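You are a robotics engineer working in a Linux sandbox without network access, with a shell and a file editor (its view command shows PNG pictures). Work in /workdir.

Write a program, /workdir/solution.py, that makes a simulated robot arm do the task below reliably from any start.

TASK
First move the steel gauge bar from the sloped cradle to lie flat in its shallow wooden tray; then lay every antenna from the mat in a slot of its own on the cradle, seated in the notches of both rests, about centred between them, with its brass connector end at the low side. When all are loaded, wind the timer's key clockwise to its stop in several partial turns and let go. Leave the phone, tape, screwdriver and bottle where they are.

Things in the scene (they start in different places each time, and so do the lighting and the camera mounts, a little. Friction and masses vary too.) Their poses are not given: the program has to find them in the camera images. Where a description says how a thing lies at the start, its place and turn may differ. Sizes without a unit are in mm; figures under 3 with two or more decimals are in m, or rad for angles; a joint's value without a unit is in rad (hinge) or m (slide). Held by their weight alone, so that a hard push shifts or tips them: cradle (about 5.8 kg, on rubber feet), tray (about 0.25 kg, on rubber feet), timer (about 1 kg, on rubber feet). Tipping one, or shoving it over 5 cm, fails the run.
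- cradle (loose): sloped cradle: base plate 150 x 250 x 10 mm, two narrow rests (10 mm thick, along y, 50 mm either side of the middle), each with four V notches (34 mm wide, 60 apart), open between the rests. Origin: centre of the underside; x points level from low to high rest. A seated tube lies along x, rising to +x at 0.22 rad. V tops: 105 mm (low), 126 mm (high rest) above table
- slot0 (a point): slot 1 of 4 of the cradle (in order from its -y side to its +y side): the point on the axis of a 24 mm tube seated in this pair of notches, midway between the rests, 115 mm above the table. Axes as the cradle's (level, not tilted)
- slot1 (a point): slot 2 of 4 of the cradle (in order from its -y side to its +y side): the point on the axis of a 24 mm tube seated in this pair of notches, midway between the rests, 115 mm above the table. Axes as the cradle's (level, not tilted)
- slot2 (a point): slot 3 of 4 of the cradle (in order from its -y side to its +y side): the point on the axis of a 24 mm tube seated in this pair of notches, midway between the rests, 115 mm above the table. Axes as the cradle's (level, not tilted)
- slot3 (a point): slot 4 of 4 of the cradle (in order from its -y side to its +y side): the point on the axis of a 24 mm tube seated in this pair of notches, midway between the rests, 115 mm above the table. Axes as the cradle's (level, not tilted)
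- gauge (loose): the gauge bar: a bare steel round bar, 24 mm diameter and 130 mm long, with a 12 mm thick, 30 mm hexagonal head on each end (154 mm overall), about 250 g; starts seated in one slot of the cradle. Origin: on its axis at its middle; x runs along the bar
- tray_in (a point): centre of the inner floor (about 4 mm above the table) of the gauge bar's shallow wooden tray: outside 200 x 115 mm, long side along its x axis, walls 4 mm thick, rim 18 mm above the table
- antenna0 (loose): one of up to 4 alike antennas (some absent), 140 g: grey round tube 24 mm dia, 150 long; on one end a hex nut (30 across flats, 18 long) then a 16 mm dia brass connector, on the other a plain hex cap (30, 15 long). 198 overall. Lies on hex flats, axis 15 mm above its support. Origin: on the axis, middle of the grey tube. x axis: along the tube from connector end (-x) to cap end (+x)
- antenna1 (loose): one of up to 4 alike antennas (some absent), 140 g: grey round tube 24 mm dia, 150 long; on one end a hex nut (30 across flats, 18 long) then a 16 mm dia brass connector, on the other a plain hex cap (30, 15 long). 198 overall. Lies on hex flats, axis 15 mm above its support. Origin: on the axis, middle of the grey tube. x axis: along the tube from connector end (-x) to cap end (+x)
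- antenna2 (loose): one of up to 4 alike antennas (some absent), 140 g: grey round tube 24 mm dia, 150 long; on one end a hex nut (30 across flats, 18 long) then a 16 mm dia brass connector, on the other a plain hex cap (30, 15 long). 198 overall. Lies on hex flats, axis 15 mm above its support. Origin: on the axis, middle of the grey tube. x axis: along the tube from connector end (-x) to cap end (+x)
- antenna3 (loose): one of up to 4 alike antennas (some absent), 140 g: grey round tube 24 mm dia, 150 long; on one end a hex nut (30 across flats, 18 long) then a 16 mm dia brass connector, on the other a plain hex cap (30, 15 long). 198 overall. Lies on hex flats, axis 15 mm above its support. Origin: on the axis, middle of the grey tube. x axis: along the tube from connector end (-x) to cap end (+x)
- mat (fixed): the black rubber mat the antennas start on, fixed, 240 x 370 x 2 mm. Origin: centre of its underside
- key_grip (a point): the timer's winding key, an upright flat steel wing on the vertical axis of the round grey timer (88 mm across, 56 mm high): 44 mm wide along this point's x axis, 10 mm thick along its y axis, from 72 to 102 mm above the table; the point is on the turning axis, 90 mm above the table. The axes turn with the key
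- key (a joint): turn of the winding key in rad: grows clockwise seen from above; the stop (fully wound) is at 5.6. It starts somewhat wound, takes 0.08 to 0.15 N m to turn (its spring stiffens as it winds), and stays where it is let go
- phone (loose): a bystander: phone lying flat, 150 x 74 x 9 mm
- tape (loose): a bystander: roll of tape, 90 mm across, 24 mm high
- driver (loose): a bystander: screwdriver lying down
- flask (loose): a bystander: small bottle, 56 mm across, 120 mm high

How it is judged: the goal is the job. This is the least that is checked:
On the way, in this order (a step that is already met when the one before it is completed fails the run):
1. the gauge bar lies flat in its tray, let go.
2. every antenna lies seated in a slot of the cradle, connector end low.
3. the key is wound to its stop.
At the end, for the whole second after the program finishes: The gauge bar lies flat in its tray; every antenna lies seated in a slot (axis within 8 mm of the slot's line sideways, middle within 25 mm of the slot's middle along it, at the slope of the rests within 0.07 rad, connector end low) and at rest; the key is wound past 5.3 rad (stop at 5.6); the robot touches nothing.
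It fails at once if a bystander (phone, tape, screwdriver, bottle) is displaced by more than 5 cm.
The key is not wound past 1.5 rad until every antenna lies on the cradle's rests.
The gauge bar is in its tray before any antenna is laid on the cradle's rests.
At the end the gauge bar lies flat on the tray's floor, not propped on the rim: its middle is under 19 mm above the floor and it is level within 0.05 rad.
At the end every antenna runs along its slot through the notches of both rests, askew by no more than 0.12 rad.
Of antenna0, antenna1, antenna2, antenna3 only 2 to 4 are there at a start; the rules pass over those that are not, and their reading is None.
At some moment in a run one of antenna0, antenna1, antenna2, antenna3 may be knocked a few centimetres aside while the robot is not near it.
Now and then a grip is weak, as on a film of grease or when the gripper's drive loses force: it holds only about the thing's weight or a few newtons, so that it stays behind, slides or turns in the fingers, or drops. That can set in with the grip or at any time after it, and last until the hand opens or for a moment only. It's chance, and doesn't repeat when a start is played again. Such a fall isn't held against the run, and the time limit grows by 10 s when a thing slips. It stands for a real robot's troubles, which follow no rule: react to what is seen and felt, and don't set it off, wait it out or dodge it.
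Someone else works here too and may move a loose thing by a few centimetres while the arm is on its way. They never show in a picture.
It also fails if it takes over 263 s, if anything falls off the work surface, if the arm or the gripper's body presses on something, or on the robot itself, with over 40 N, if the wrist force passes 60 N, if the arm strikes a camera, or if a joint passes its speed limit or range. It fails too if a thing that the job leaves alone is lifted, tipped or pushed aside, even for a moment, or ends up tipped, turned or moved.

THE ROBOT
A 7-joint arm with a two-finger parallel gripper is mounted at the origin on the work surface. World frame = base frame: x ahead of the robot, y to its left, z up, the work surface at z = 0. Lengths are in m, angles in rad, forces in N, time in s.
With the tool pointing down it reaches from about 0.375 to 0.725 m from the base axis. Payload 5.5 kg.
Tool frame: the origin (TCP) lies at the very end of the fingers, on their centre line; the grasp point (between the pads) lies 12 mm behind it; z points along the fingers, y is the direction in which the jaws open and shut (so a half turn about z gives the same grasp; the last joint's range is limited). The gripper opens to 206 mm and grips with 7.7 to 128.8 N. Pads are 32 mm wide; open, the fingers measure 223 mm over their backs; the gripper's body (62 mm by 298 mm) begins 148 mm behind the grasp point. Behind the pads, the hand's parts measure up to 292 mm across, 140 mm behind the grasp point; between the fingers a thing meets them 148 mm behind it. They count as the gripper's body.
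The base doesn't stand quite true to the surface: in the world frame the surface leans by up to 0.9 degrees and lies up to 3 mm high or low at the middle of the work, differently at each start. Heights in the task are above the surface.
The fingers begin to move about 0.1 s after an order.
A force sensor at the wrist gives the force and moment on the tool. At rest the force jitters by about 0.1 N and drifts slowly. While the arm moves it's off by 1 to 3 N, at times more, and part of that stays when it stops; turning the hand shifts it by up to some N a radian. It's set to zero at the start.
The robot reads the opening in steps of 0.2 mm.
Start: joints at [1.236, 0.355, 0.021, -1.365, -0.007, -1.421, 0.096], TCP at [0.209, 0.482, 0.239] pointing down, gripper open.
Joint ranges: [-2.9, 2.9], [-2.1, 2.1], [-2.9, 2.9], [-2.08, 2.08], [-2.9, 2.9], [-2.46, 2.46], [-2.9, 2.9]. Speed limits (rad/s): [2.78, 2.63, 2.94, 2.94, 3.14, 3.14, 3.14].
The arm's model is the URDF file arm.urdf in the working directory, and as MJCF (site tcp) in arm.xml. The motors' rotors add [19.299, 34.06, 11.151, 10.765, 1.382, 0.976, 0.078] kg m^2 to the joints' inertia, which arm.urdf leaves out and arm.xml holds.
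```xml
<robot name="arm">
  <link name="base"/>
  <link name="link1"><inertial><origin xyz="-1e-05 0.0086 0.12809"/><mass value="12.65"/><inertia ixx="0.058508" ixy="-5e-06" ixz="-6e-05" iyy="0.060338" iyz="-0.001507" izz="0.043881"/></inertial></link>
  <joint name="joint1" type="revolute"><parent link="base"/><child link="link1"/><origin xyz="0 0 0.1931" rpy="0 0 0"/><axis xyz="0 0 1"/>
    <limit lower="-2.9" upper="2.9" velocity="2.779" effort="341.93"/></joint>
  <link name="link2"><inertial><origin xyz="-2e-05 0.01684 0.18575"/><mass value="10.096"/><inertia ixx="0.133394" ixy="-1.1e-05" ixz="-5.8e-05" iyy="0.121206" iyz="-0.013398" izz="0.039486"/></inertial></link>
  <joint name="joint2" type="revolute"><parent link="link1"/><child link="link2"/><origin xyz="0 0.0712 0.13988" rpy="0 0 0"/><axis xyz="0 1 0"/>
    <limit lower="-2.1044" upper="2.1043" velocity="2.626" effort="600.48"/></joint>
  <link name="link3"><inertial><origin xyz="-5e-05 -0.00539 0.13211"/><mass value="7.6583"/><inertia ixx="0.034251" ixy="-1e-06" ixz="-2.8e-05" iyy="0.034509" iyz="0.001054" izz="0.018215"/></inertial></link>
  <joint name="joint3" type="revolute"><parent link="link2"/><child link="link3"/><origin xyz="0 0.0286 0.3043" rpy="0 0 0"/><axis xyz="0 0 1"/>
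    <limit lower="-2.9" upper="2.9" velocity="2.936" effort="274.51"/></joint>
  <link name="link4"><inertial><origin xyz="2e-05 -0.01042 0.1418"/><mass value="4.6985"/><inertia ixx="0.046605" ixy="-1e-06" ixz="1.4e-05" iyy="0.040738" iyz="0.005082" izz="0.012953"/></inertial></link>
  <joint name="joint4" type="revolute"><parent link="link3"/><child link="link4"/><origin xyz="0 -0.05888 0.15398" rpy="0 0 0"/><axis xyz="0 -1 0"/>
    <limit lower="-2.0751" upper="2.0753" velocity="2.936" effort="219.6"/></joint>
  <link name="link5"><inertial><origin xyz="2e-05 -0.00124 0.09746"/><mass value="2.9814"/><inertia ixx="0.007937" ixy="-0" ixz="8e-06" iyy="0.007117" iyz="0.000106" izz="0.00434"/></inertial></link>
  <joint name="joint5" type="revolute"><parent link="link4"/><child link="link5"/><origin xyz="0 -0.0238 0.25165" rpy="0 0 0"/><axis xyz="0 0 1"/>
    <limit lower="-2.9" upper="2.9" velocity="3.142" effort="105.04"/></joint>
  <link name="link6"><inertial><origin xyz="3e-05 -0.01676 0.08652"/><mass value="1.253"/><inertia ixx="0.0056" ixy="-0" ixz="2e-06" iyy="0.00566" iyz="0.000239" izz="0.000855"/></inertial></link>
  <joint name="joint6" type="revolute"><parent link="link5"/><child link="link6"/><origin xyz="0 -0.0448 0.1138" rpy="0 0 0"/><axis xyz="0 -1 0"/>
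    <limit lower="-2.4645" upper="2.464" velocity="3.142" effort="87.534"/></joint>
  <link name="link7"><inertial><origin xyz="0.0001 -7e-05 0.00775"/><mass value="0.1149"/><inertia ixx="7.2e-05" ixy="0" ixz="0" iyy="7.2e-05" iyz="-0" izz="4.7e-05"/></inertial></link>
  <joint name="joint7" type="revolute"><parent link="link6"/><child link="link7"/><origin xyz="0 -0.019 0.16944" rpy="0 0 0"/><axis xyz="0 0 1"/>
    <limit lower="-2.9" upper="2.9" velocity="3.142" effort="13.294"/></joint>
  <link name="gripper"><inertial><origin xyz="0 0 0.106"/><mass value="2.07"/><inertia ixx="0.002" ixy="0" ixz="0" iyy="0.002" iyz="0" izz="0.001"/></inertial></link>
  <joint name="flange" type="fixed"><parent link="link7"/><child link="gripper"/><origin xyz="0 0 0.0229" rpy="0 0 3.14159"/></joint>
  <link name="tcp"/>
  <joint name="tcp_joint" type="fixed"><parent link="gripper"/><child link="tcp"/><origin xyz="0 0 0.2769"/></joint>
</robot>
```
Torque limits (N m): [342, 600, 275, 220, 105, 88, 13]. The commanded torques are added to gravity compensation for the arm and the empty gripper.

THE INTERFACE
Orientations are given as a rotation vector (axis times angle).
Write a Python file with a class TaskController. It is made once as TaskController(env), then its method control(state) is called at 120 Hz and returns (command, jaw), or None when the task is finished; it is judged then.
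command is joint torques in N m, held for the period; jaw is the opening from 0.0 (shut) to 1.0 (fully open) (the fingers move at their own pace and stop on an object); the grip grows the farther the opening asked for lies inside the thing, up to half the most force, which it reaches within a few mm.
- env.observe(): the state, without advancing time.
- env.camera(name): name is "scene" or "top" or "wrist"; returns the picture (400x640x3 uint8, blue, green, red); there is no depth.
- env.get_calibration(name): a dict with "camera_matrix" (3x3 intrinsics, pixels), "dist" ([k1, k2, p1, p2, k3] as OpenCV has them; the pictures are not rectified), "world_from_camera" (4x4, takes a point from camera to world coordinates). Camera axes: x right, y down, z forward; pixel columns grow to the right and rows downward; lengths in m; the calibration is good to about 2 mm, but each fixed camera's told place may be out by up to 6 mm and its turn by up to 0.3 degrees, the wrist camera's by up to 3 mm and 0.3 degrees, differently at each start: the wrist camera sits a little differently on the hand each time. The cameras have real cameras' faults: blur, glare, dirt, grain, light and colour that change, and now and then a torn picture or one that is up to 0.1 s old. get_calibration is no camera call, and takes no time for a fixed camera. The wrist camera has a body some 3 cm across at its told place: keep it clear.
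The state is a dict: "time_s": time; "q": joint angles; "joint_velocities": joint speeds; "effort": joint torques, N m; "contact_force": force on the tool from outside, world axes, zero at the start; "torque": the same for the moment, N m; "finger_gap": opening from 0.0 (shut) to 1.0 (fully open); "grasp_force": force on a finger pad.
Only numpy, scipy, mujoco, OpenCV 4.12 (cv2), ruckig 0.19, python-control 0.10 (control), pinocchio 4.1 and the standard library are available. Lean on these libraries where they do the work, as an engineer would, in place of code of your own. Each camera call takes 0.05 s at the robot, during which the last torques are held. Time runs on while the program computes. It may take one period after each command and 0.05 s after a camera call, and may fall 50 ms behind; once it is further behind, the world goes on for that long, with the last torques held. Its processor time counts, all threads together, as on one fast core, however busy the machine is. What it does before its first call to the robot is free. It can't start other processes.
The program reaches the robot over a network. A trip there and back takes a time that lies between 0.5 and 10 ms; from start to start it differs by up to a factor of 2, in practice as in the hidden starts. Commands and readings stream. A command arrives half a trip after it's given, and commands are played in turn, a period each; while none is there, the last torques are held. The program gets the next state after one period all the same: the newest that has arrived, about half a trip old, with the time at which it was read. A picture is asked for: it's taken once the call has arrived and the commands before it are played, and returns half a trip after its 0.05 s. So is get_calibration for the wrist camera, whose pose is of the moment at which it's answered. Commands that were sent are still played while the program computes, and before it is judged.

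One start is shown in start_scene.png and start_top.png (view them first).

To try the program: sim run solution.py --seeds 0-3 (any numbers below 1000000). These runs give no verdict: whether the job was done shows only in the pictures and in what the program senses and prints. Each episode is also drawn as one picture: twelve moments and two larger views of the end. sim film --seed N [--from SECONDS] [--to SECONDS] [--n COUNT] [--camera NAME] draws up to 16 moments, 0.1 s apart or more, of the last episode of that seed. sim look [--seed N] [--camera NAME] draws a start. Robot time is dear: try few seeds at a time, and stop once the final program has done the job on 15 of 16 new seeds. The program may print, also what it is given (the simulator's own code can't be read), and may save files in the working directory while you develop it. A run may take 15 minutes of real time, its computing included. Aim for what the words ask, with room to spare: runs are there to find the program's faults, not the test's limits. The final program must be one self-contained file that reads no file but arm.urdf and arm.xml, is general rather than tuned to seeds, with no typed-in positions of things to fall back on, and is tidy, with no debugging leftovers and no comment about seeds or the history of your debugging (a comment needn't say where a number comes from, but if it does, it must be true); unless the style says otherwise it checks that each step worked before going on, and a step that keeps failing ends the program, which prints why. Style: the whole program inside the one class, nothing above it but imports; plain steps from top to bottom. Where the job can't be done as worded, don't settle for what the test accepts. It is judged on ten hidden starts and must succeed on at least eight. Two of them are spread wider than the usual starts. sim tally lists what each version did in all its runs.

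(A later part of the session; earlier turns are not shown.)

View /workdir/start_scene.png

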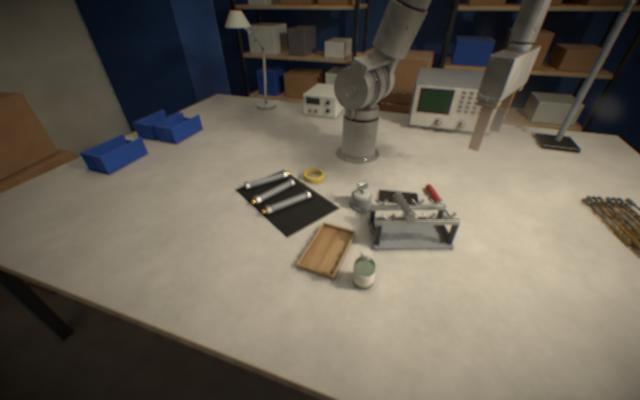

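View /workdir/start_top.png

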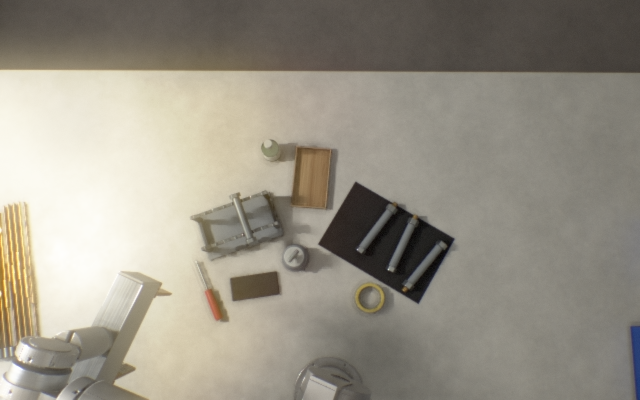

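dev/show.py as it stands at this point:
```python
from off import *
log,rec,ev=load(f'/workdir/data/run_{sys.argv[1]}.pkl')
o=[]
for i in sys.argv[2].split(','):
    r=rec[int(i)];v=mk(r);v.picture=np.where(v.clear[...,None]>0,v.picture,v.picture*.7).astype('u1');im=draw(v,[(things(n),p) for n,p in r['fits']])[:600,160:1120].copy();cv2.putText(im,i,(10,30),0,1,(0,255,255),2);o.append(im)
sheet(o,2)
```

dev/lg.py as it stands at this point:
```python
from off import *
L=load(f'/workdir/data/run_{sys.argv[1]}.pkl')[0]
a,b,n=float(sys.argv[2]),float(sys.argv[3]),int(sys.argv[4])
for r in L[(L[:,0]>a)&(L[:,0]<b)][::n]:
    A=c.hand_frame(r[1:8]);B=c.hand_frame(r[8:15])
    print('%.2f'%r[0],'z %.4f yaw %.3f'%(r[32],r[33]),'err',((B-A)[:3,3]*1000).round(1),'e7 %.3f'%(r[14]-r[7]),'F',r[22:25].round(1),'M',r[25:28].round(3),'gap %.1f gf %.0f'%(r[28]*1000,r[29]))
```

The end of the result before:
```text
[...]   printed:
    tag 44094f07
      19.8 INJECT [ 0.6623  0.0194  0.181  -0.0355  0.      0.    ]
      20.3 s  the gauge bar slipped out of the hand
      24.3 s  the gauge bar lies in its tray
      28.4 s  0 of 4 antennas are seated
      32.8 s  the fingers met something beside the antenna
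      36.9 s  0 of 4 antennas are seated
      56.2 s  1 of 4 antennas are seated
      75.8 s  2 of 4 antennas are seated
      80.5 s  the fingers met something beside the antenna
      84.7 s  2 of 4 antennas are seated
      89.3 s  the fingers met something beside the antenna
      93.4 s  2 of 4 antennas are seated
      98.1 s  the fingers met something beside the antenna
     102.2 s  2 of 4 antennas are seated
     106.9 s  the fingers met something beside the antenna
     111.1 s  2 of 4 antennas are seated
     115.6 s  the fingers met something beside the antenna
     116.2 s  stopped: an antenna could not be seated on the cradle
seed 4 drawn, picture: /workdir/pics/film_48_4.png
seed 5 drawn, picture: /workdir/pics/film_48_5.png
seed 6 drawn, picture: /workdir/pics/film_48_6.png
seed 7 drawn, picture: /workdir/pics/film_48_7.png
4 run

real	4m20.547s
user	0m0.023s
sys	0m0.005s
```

```bash
cd /workdir; cp data/run_*.pkl data/old/; ls -la data/*.pkl; awk '$1>28&&$1<93' data/run_4d77c161.txt | cut -c1-190| sed 's/np.float64//g'; grep -B4 "met some" data/run_44094f07.txt | grep -v "   bar" | head -24; grep -B1 slipped data/run_9f11e4d4.txt
```

```text
-rw-r--r-- 1 agent agent 16000399 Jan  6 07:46 data/probe_1799221597610.pkl
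-rw-r--r-- 1 agent agent 31185814 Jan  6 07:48 data/probe_1799221683971.pkl
-rw-r--r-- 1 agent agent 44457244 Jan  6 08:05 data/run_03b6e87f.pkl
-rw-r--r-- 1 agent agent 51970755 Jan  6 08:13 data/run_07f47f71.pkl
-rw-r--r-- 1 agent agent 67108864 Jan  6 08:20 data/run_2d990c87.pkl
-rw-r--r-- 1 agent agent 43521430 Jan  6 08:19 data/run_44094f07.pkl
-rw-r--r-- 1 agent agent 36905779 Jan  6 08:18 data/run_4d77c161.pkl
-rw-r--r-- 1 agent agent 11824025 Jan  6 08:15 data/run_7da1e480.pkl
-rw-r--r-- 1 agent agent 52126030 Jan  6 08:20 data/run_9f11e4d4.pkl
  28.9    bar antenna [ 0.5285 -0.2772  0.013   2.4017 -0.0053] 0.582
  28.9    bar antenna [ 0.4837 -0.3538  0.0111  5.8498 -0.0051] 0.587
  28.9    bar antenna [ 0.4326 -0.4442  0.0089  2.4246  0.0144] 0.568
  28.9    bar antenna [ 0.4976 -0.2821  0.0105  2.4012 -0.0092] 0.232
  28.9    bar antenna [ 0.4685 -0.3468  0.0114  5.8509 -0.0063] 0.484
  28.9    bar gauge bar [ 0.4951 -0.3591  0.0107  5.8518 -0.0044] 0.371
  28.9    bar gauge bar [ 0.52   -0.2693  0.0123  2.4044  0.0145] 0.38
  28.9    bar gauge bar [ 0.4303 -0.4309  0.0262  2.5046 -0.1512] 0.284
  28.9 bars antenna [ 0.4837 -0.3538  0.0111  5.8498 -0.0051] 0.0 [9, 10]
  28.9 bars antenna [ 0.5285 -0.2772  0.013   2.4017 -0.0053] 0.0 [9, 10]
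  28.9 bars antenna [ 0.4326 -0.4442  0.0089  2.4246  0.0144] 0.0 [9, 10]
  28.9 SAY 0 of 3 antennas are seated
  31.6 find antenna [ 0.4842 -0.3538  0.0111  5.8575 -0.0051] 0.578 [11]
  35.2 move stopped [ 0.4841 -0.3538  0.0263 -0.4257 -0.0051  0.    ] goal [ 0.4841 -0.3538  0.19   -0.4257 -0.0051] F [ 2.0172 -1.188   2.6961] M [-0.1206 -0.1848 -0.0285]
  35.2 SAY the antenna slipped out of the hand
  40.1 find cradle [0.6587 0.1918 0.0015 0.1048 0.    ] 0.218 [12, 13]
  43.9    bar antenna [ 0.5287 -0.2772  0.0121  2.3992  0.0018] 0.597
  43.9    bar antenna [ 0.4326 -0.4443  0.009   2.4271  0.0057] 0.569
  43.9    bar antenna [ 0.484  -0.3534  0.011   5.8554 -0.0116] 0.576
  43.9    bar antenna [ 0.4326 -0.4443  0.009   2.4243  0.0089] 0.569
  43.9    bar antenna [ 0.4326 -0.4443  0.0088  2.4281  0.0084] 0.568
  43.9    bar antenna [ 0.4839 -0.3534  0.0109  5.8558 -0.0129] 0.574
  43.9    bar antenna [ 0.5286 -0.2772  0.0122  2.4007  0.0077] 0.593
  43.9    bar gauge bar [ 0.5195 -0.2689  0.0121  2.4058  0.0177] 0.406
  43.9    bar gauge bar [ 0.4933 -0.3576  0.0108  5.8573 -0.0047] 0.362
  43.9    bar gauge bar [ 0.4242 -0.4366  0.0102  2.427  -0.0047] 0.355
  43.9 bars antenna [ 0.5287 -0.2772  0.0121  2.3992  0.0018] 0.0 [14, 15]
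  43.9 bars antenna [ 0.484  -0.3534  0.011   5.8554 -0.0116] 0.0 [14, 15]
  43.9 bars antenna [ 0.4326 -0.4443  0.009   2.4271  0.0057] 0.0 [14, 15]
  47.6 find antenna [ 0.5285 -0.2768  0.0121  2.4067  0.0018] 0.545 [16]
  55.0 hold False {'way': -1, 'pitch': (-0.0), 'along': (0.0), 'depth': (0.011)} antenna [0.6493 0.2813 0.1865 6.3879 0.22  ] 0.0 [17]
  55.0 find cradle [0.6592 0.192  0.0015 0.1193 0.    ] 0.266 [17]
  57.5 move stopped [ 0.6509  0.2816  0.1074  3.2609 -0.22    0.    ] goal [ 0.6509  0.2816  0.1058  3.2609 -0.22  ] F [-0.3764 -5.5799  2.3672] M [-1.214   0.2485 -0.3313]
  62.8 find cradle [ 0.6599  0.1908 -0.0016  0.1175  0.    ] 0.176 [18, 19]
  62.8    bar antenna [0.6482 0.2799 0.1137 0.1108 0.2213] 0.43
  62.8 seated [-0.0012  0.0898  0.1153 -0.0067  0.2213]
  66.2    bar antenna [ 0.4327 -0.4441  0.0092  2.4258  0.0085] 0.562
  66.2    bar antenna [ 0.4839 -0.3534  0.011   5.854   0.0015] 0.592
  66.2    bar antenna [ 0.4218 -0.4673 -0.0116  2.5745 -0.0045] 0.223
  66.2    bar antenna [ 0.4611 -0.3702  0.0123  5.8567  0.0046] 0.226
  66.2    bar antenna [ 0.4214 -0.4338  0.0106  5.5634 -0.0353] 0.331
  66.2    bar antenna [ 0.4689 -0.3465  0.0118  5.855  -0.0133] 0.482
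  66.2    bar gauge bar [ 0.495  -0.3584  0.0112  5.8562  0.0063] 0.373
  66.2    bar gauge bar [ 0.4249 -0.437   0.0101  2.4313 -0.0011] 0.343
  66.2 bars antenna [ 0.4839 -0.3534  0.011   5.854   0.0015] 0.0 [20, 21]
  66.2 bars antenna [ 0.4327 -0.4441  0.0092  2.4258  0.0085] 0.0 [20, 21]
  66.2 SAY 1 of 3 antennas are seated
  68.9 find antenna [ 0.4844 -0.3533  0.011   5.861   0.0015] 0.583 [22]
  74.5 move stopped [0.6244 0.1078 0.19   0.0112 0.177  0.    ] goal [0.6588 0.2209 0.19   0.1175 0.22  ] F [0.8444 1.6142 0.1894] M [0.192  0.3317 0.0388]
  74.5 SAY the antenna slipped out of the hand
  77.6 find cradle [ 0.6599  0.1908 -0.0015  0.1176  0.    ] 0.246 [23, 24]
  77.6    bar antenna [0.6481 0.2799 0.1138 0.1105 0.2216] 0.446
  77.6 seated [-0.0012  0.0898  0.1153 -0.0072  0.2216]
  80.4 find cradle [ 0.66    0.191  -0.0013  0.1135  0.    ] 0.276 [25, 26]
  80.4    bar antenna [0.6439 0.0081 0.0246 5.5605 0.1012] 0.399
  80.4 bars antenna [0.6439 0.0081 0.0246 5.5605 0.1012] 0.0 [25, 26]
  84.2 find antenna [0.6448 0.0084 0.0246 5.5498 0.1012] 0.336 [27]
  90.0 hold False {'way': 1, 'pitch': (0.0), 'along': (-0.045), 'depth': (0.011)} antenna [0.6566 0.2208 0.1837 0.1135 0.22  ] 0.0 [28]
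  90.0 find cradle [ 0.6604  0.1912 -0.0013  0.1215  0.    ] 0.242 [28]
  91.7 move stopped [0.7027 0.2266 0.1272 0.1215 0.22   0.    ] goal [0.7027 0.2266 0.1208 0.1215 0.22  ] F [-3.1557 -0.8001 12.586 ] M [0.0921 0.3986 0.0094]
  91.7 SAY the antenna touched down too early
  92.7 hold False {'way': 1, 'pitch': (0.0), 'along': (-0.045), 'depth': (0.011)} antenna [0.6567 0.221  0.1837 0.1215 0.22  ] 0.0 [29]
  92.7 find cradle [ 0.6606  0.1914 -0.0013  0.1166  0.    ] 0.241 [29]
  28.4 bars antenna [ 0.5484 -0.25    0.017   6.0002  0.001 ] 0.0 [9, 10]
  28.4 SAY 0 of 4 antennas are seated
  31.3 find antenna [ 0.413  -0.5062  0.0118  2.6067  0.0078] 0.455 [11]
  32.4 move stopped [ 0.4131 -0.5063  0.0236 -0.5349 -0.0078  0.    ] goal [ 0.413  -0.5062  0.0088 -0.5349 -0.0078] F [-2.5579  0.0712 27.188 ] M [1.1022 0.0359 0.0671]
  32.8 SAY the fingers met something beside the antenna
--
  75.8 bars antenna [ 0.3828 -0.4529  0.0119  2.643  -0.0171] 0.0 [24, 25]
  75.8 SAY 2 of 4 antennas are seated
  78.8 find antenna [ 0.4126 -0.5065  0.012   2.6171  0.0237] 0.497 [26]
  80.1 move stopped [ 0.4127 -0.5066  0.0182 -0.5244 -0.0237  0.    ] goal [ 0.4125 -0.5065  0.009  -0.5244 -0.0237] F [-2.4019 -4.1094 18.3319] M [-0.4676  0.4162 -0.0026]
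  80.5 SAY the fingers met something beside the antenna
--
  84.7 bars antenna [ 0.3833 -0.4526  0.0125  2.6379 -0.0186] 0.0 [27, 28]
  84.7 SAY 2 of 4 antennas are seated
  87.6 find antenna [ 0.4129 -0.5068  0.0118  2.6233 -0.011 ] 0.49 [29]
  89.0 move stopped [ 0.4128 -0.5067  0.0176 -0.5183  0.011   0.    ] goal [ 0.4129 -0.5068  0.0088 -0.5183  0.011 ] F [-5.1121 -4.7742 19.3762] M [-0.6181  1.0698  0.0339]
  89.3 SAY the fingers met something beside the antenna
--
  93.4 bars antenna [ 0.3832 -0.4521  0.0122  2.6325 -0.021 ] 0.0 [30, 31]
  93.4 SAY 2 of 4 antennas are seated
  96.4 find antenna [ 0.4128 -0.5067  0.0117  2.6205  0.003 ] 0.492 [32]
  97.7 move stopped [ 0.4128 -0.5068  0.0174 -0.521  -0.003   0.    ] goal [ 0.4128 -0.5067  0.0087 -0.521  -0.003 ] F [-5.1811 -5.0233 19.1417] M [-0.7034  1.0935  0.0301]
  98.1 SAY the fingers met something beside the antenna
--
  20.0 move stopped [ 0.6803 -0.0684  0.1326  0.0562 -0.      0.    ] goal [ 0.6803 -0.0684  0.083   0.0562  0.    ] F [-0.8838 -0.7641 -0.8983] M [-0.0335  0.1539  0.0282]
  20.0 SAY the gauge bar slipped out of the hand
--
  76.2 move stopped [ 0.4645 -0.3469  0.033  -3.2762  0.0197  0.    ] goal [ 0.4645 -0.3469  0.19   -3.2762  0.0197] F [-0.7587 -0.8755  2.4257] M [-0.0588 -0.0984  0.0231]
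  76.2 SAY the antenna slipped out of the hand
```

```bash
cd /workdir; python dev/show.py 4d77c161 25,26,27,28; cp m.png m2.png;  python dev/show.py 44094f07 10,11,25,26; awk '$1>124&&$1<130' data/run_2d990c87.txt;  python dev/lg.py 4d77c161 33.9 35.4 6 | cut -d' ' -f1,3,5- | sed 's/err.*F/F/'; python dev/lg.py 9f11e4d4 75 76.3 6 | cut -d' ' -f1,3,5- | sed 's/err.*F/F/'
```

View /workdir/m2.png

View /workdir/m.png

```text
33.91 0.0021 -0.426 F [ 0.9 -0.8  0.3] M [-0.025 -0.057 -0.036] gap 50.0 gf 0
33.96 0.0015 -0.426 F [ 1.1 -0.8  0. ] M [-0.018 -0.059 -0.033] gap 50.0 gf 0
34.01 0.0009 -0.426 F [ 0.9 -0.6  0.4] M [-0.012 -0.056 -0.033] gap 50.0 gf 0
34.06 0.0003 -0.426 F [ 1.2 -0.3  0.7] M [ 0.001 -0.067 -0.032] gap 50.0 gf 0
34.11 0.0001 -0.426 F [ 0.9 -0.2 -0.3] M [ 0.042 -0.045 -0.029] gap 50.0 gf 0
34.16 0.0001 -0.426 F [ 1.  -0.3  0.2] M [ 0.002 -0.064 -0.039] gap 50.0 gf 0
34.21 0.0001 -0.426 F [ 1.  -0.5  0. ] M [-0.008 -0.064 -0.031] gap 50.0 gf 0
34.26 0.0001 -0.426 F [ 1.  -0.6  0.1] M [-0.028 -0.055 -0.044] gap 49.7 gf 0
34.31 0.0001 -0.426 F [ 0.9 -0.5  0.1] M [-0.028 -0.052 -0.037] gap 42.9 gf 0
34.36 0.0001 -0.426 F [ 0.8 -0.7  0. ] M [-0.037 -0.051 -0.037] gap 32.2 gf 0
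34.41 0.0001 -0.426 F [ 0.6 -1.   1.9] M [-0.056 -0.008 -0.079] gap 23.3 gf 65
34.46 0.0001 -0.426 F [ 0.6 -1.1  1.9] M [-0.209  0.108 -0.065] gap 23.3 gf 64
34.51 0.0001 -0.426 F [ 0.4 -0.9  2.2] M [-0.158  0.083 -0.056] gap 23.3 gf 64
34.56 0.0001 -0.426 F [ 1.2 -0.9  1.4] M [-0.137 -0.023 -0.155] gap 23.3 gf 64
34.61 0.0001 -0.426 F [ 1.2 -0.6  0.1] M [-0.038 -0.163 -0.087] gap 23.8 gf 13
34.66 0.0001 -0.426 F [ 1.4 -0.5  0.1] M [-0.018 -0.158 -0.081] gap 23.8 gf 9
34.71 0.0001 -0.426 F [ 1.2 -0.4  0.1] M [-0.016 -0.166 -0.084] gap 23.9 gf 9
34.76 0.0001 -0.426 F [ 1.4 -0.6  0.3] M [-0.015 -0.165 -0.079] gap 23.9 gf 9
34.81 0.0001 -0.426 F [ 1.4 -0.6  0. ] M [-0.021 -0.165 -0.082] gap 23.9 gf 9
34.86 0.0001 -0.426 F [ 1.1 -0.5  0. ] M [-0.022 -0.162 -0.083] gap 23.9 gf 9
34.91 0.0006 -0.426 F [ 0.6 -0.2 -2.7] M [ 0.042 -0.023 -0.083] gap 23.9 gf 9
34.96 0.0027 -0.426 F [ 1.  -0.3 -2.9] M [-0.008 -0.064 -0.077] gap 23.9 gf 9
35.01 0.0071 -0.426 F [ 1.4 -0.3 -3.6] M [-0.006 -0.078 -0.075] gap 23.9 gf 9
35.06 0.0139 -0.426 F [0.4 0.2 0.8] M [ 0.1   -0.079 -0.04 ] gap 22.4 gf 8
35.11 0.0222 -0.426 F [-2.1  3.5  2.6] M [ 0.371  0.314 -0.033] gap 9.8 gf 0
35.16 0.0261 -0.426 F [ 3.3 -1.9  5.9] M [-0.187 -0.324 -0.033] gap 3.4 gf 0
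35.21 0.0263 -0.426 F [ 4.8 -3.9  2.5] M [-0.414 -0.489 -0.037] gap 1.2 gf 0
35.26 0.0263 -0.426 F [ 2.9 -1.8  2.2] M [-0.149 -0.246 -0.028] gap 0.5 gf 0
35.31 0.0263 -0.426 F [ 1.4 -0.6  0.2] M [-0.036 -0.094 -0.034] gap 0.5 gf 0
35.36 0.0263 -0.426 F [ 1.  -0.3 -0.1] M [-0.003 -0.062 -0.029] gap 6.0 gf 0
75.01 0.0141 -3.276 F [-1.4 -0.6  0.5] M [-0.015 -0.033  0.019] gap 50.0 gf 0
75.06 0.0135 -3.276 F [-1.2 -0.6  0.6] M [-0.012 -0.016  0.024] gap 50.0 gf 0
75.11 0.0129 -3.276 F [-1.6 -0.4  0.2] M [-0.018 -0.027  0.018] gap 50.0 gf 0
75.16 0.0123 -3.276 F [-1.4 -0.6  0.5] M [-0.021 -0.033  0.019] gap 50.0 gf 0
75.21 0.0117 -3.276 F [-1.5 -1.  -0. ] M [-0.022 -0.02   0.024] gap 50.0 gf 0
75.26 0.0112 -3.276 F [-1.4 -0.6 -0.7] M [-0.022 -0.018  0.021] gap 50.0 gf 0
75.31 0.0112 -3.276 F [-1.1 -1.1  0.4] M [-0.044 -0.074  0.017] gap 50.0 gf 0
75.36 0.0112 -3.276 F [-1.7 -0.6  0.2] M [-0.018 -0.017  0.026] gap 50.0 gf 0
75.41 0.0112 -3.276 F [-1.3 -0.5 -0.1] M [-0.007 -0.014  0.021] gap 50.0 gf 0
75.46 0.0112 -3.276 F [-1.4 -0.6 -0.1] M [ 0.001 -0.024  0.017] gap 47.1 gf 0
75.51 0.0112 -3.276 F [-1.5 -0.6  0. ] M [-0.002 -0.014  0.013] gap 37.9 gf 0
75.56 0.0112 -3.276 F [-1.4 -0.4  0. ] M [ 0.001 -0.012  0.015] gap 26.2 gf 0
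75.61 0.0112 -3.276 F [-1.5 -0.5  0.6] M [ 0.028 -0.029  0.014] gap 23.3 gf 64
75.66 0.0112 -3.276 F [-1.4 -0.4  0.5] M [ 0.004 -0.004  0.018] gap 23.3 gf 64
75.71 0.0112 -3.276 F [-1.4 -0.5  0.7] M [ 0.004 -0.011  0.012] gap 23.3 gf 64
75.76 0.0112 -3.276 F [-1.6 -0.7  0.8] M [ 0.01  -0.009  0.017] gap 23.3 gf 64
75.81 0.0112 -3.276 F [-1.5 -1.2  0.4] M [-0.11  -0.007  0.02 ] gap 23.8 gf 11
75.86 0.0114 -3.276 F [-1.6 -1.2 -0.2] M [-0.166  0.018  0.015] gap 23.9 gf 6
75.91 0.0125 -3.276 F [-1.2 -0.3 -2.2] M [ 0.047 -0.046  0.018] gap 23.9 gf 6
75.96 0.0157 -3.276 F [-1.8  0.3 -3. ] M [ 0.08  -0.008  0.014] gap 23.9 gf 6
76.01 0.0213 -3.276 F [-1.7  1.1 -0.7] M [ 0.366 -0.083  0.028] gap 22.7 gf 5
76.06 0.0289 -3.276 F [-1.6 -0.2 -2.1] M [-0.022 -0.001  0.019] gap 11.3 gf 0
76.11 0.0328 -3.276 F [-1.6 -0.4  3.9] M [0.013 0.03  0.021] gap 4.0 gf 0
76.16 0.0330 -3.276 F [ 1.8 -3.7  2.4] M [-0.36  -0.399  0.033] gap 1.4 gf 0
76.21 0.0330 -3.276 F [ 0.5 -1.6  2.1] M [-0.128 -0.228  0.028] gap 0.5 gf 0
76.26 0.0330 -3.276 F [-1.2 -0.6  0.1] M [-0.016 -0.056  0.015] gap 0.5 gf 0
awk: fatal: cannot open file `data/run_2d990c87.txt' for reading: No such file or directory
```

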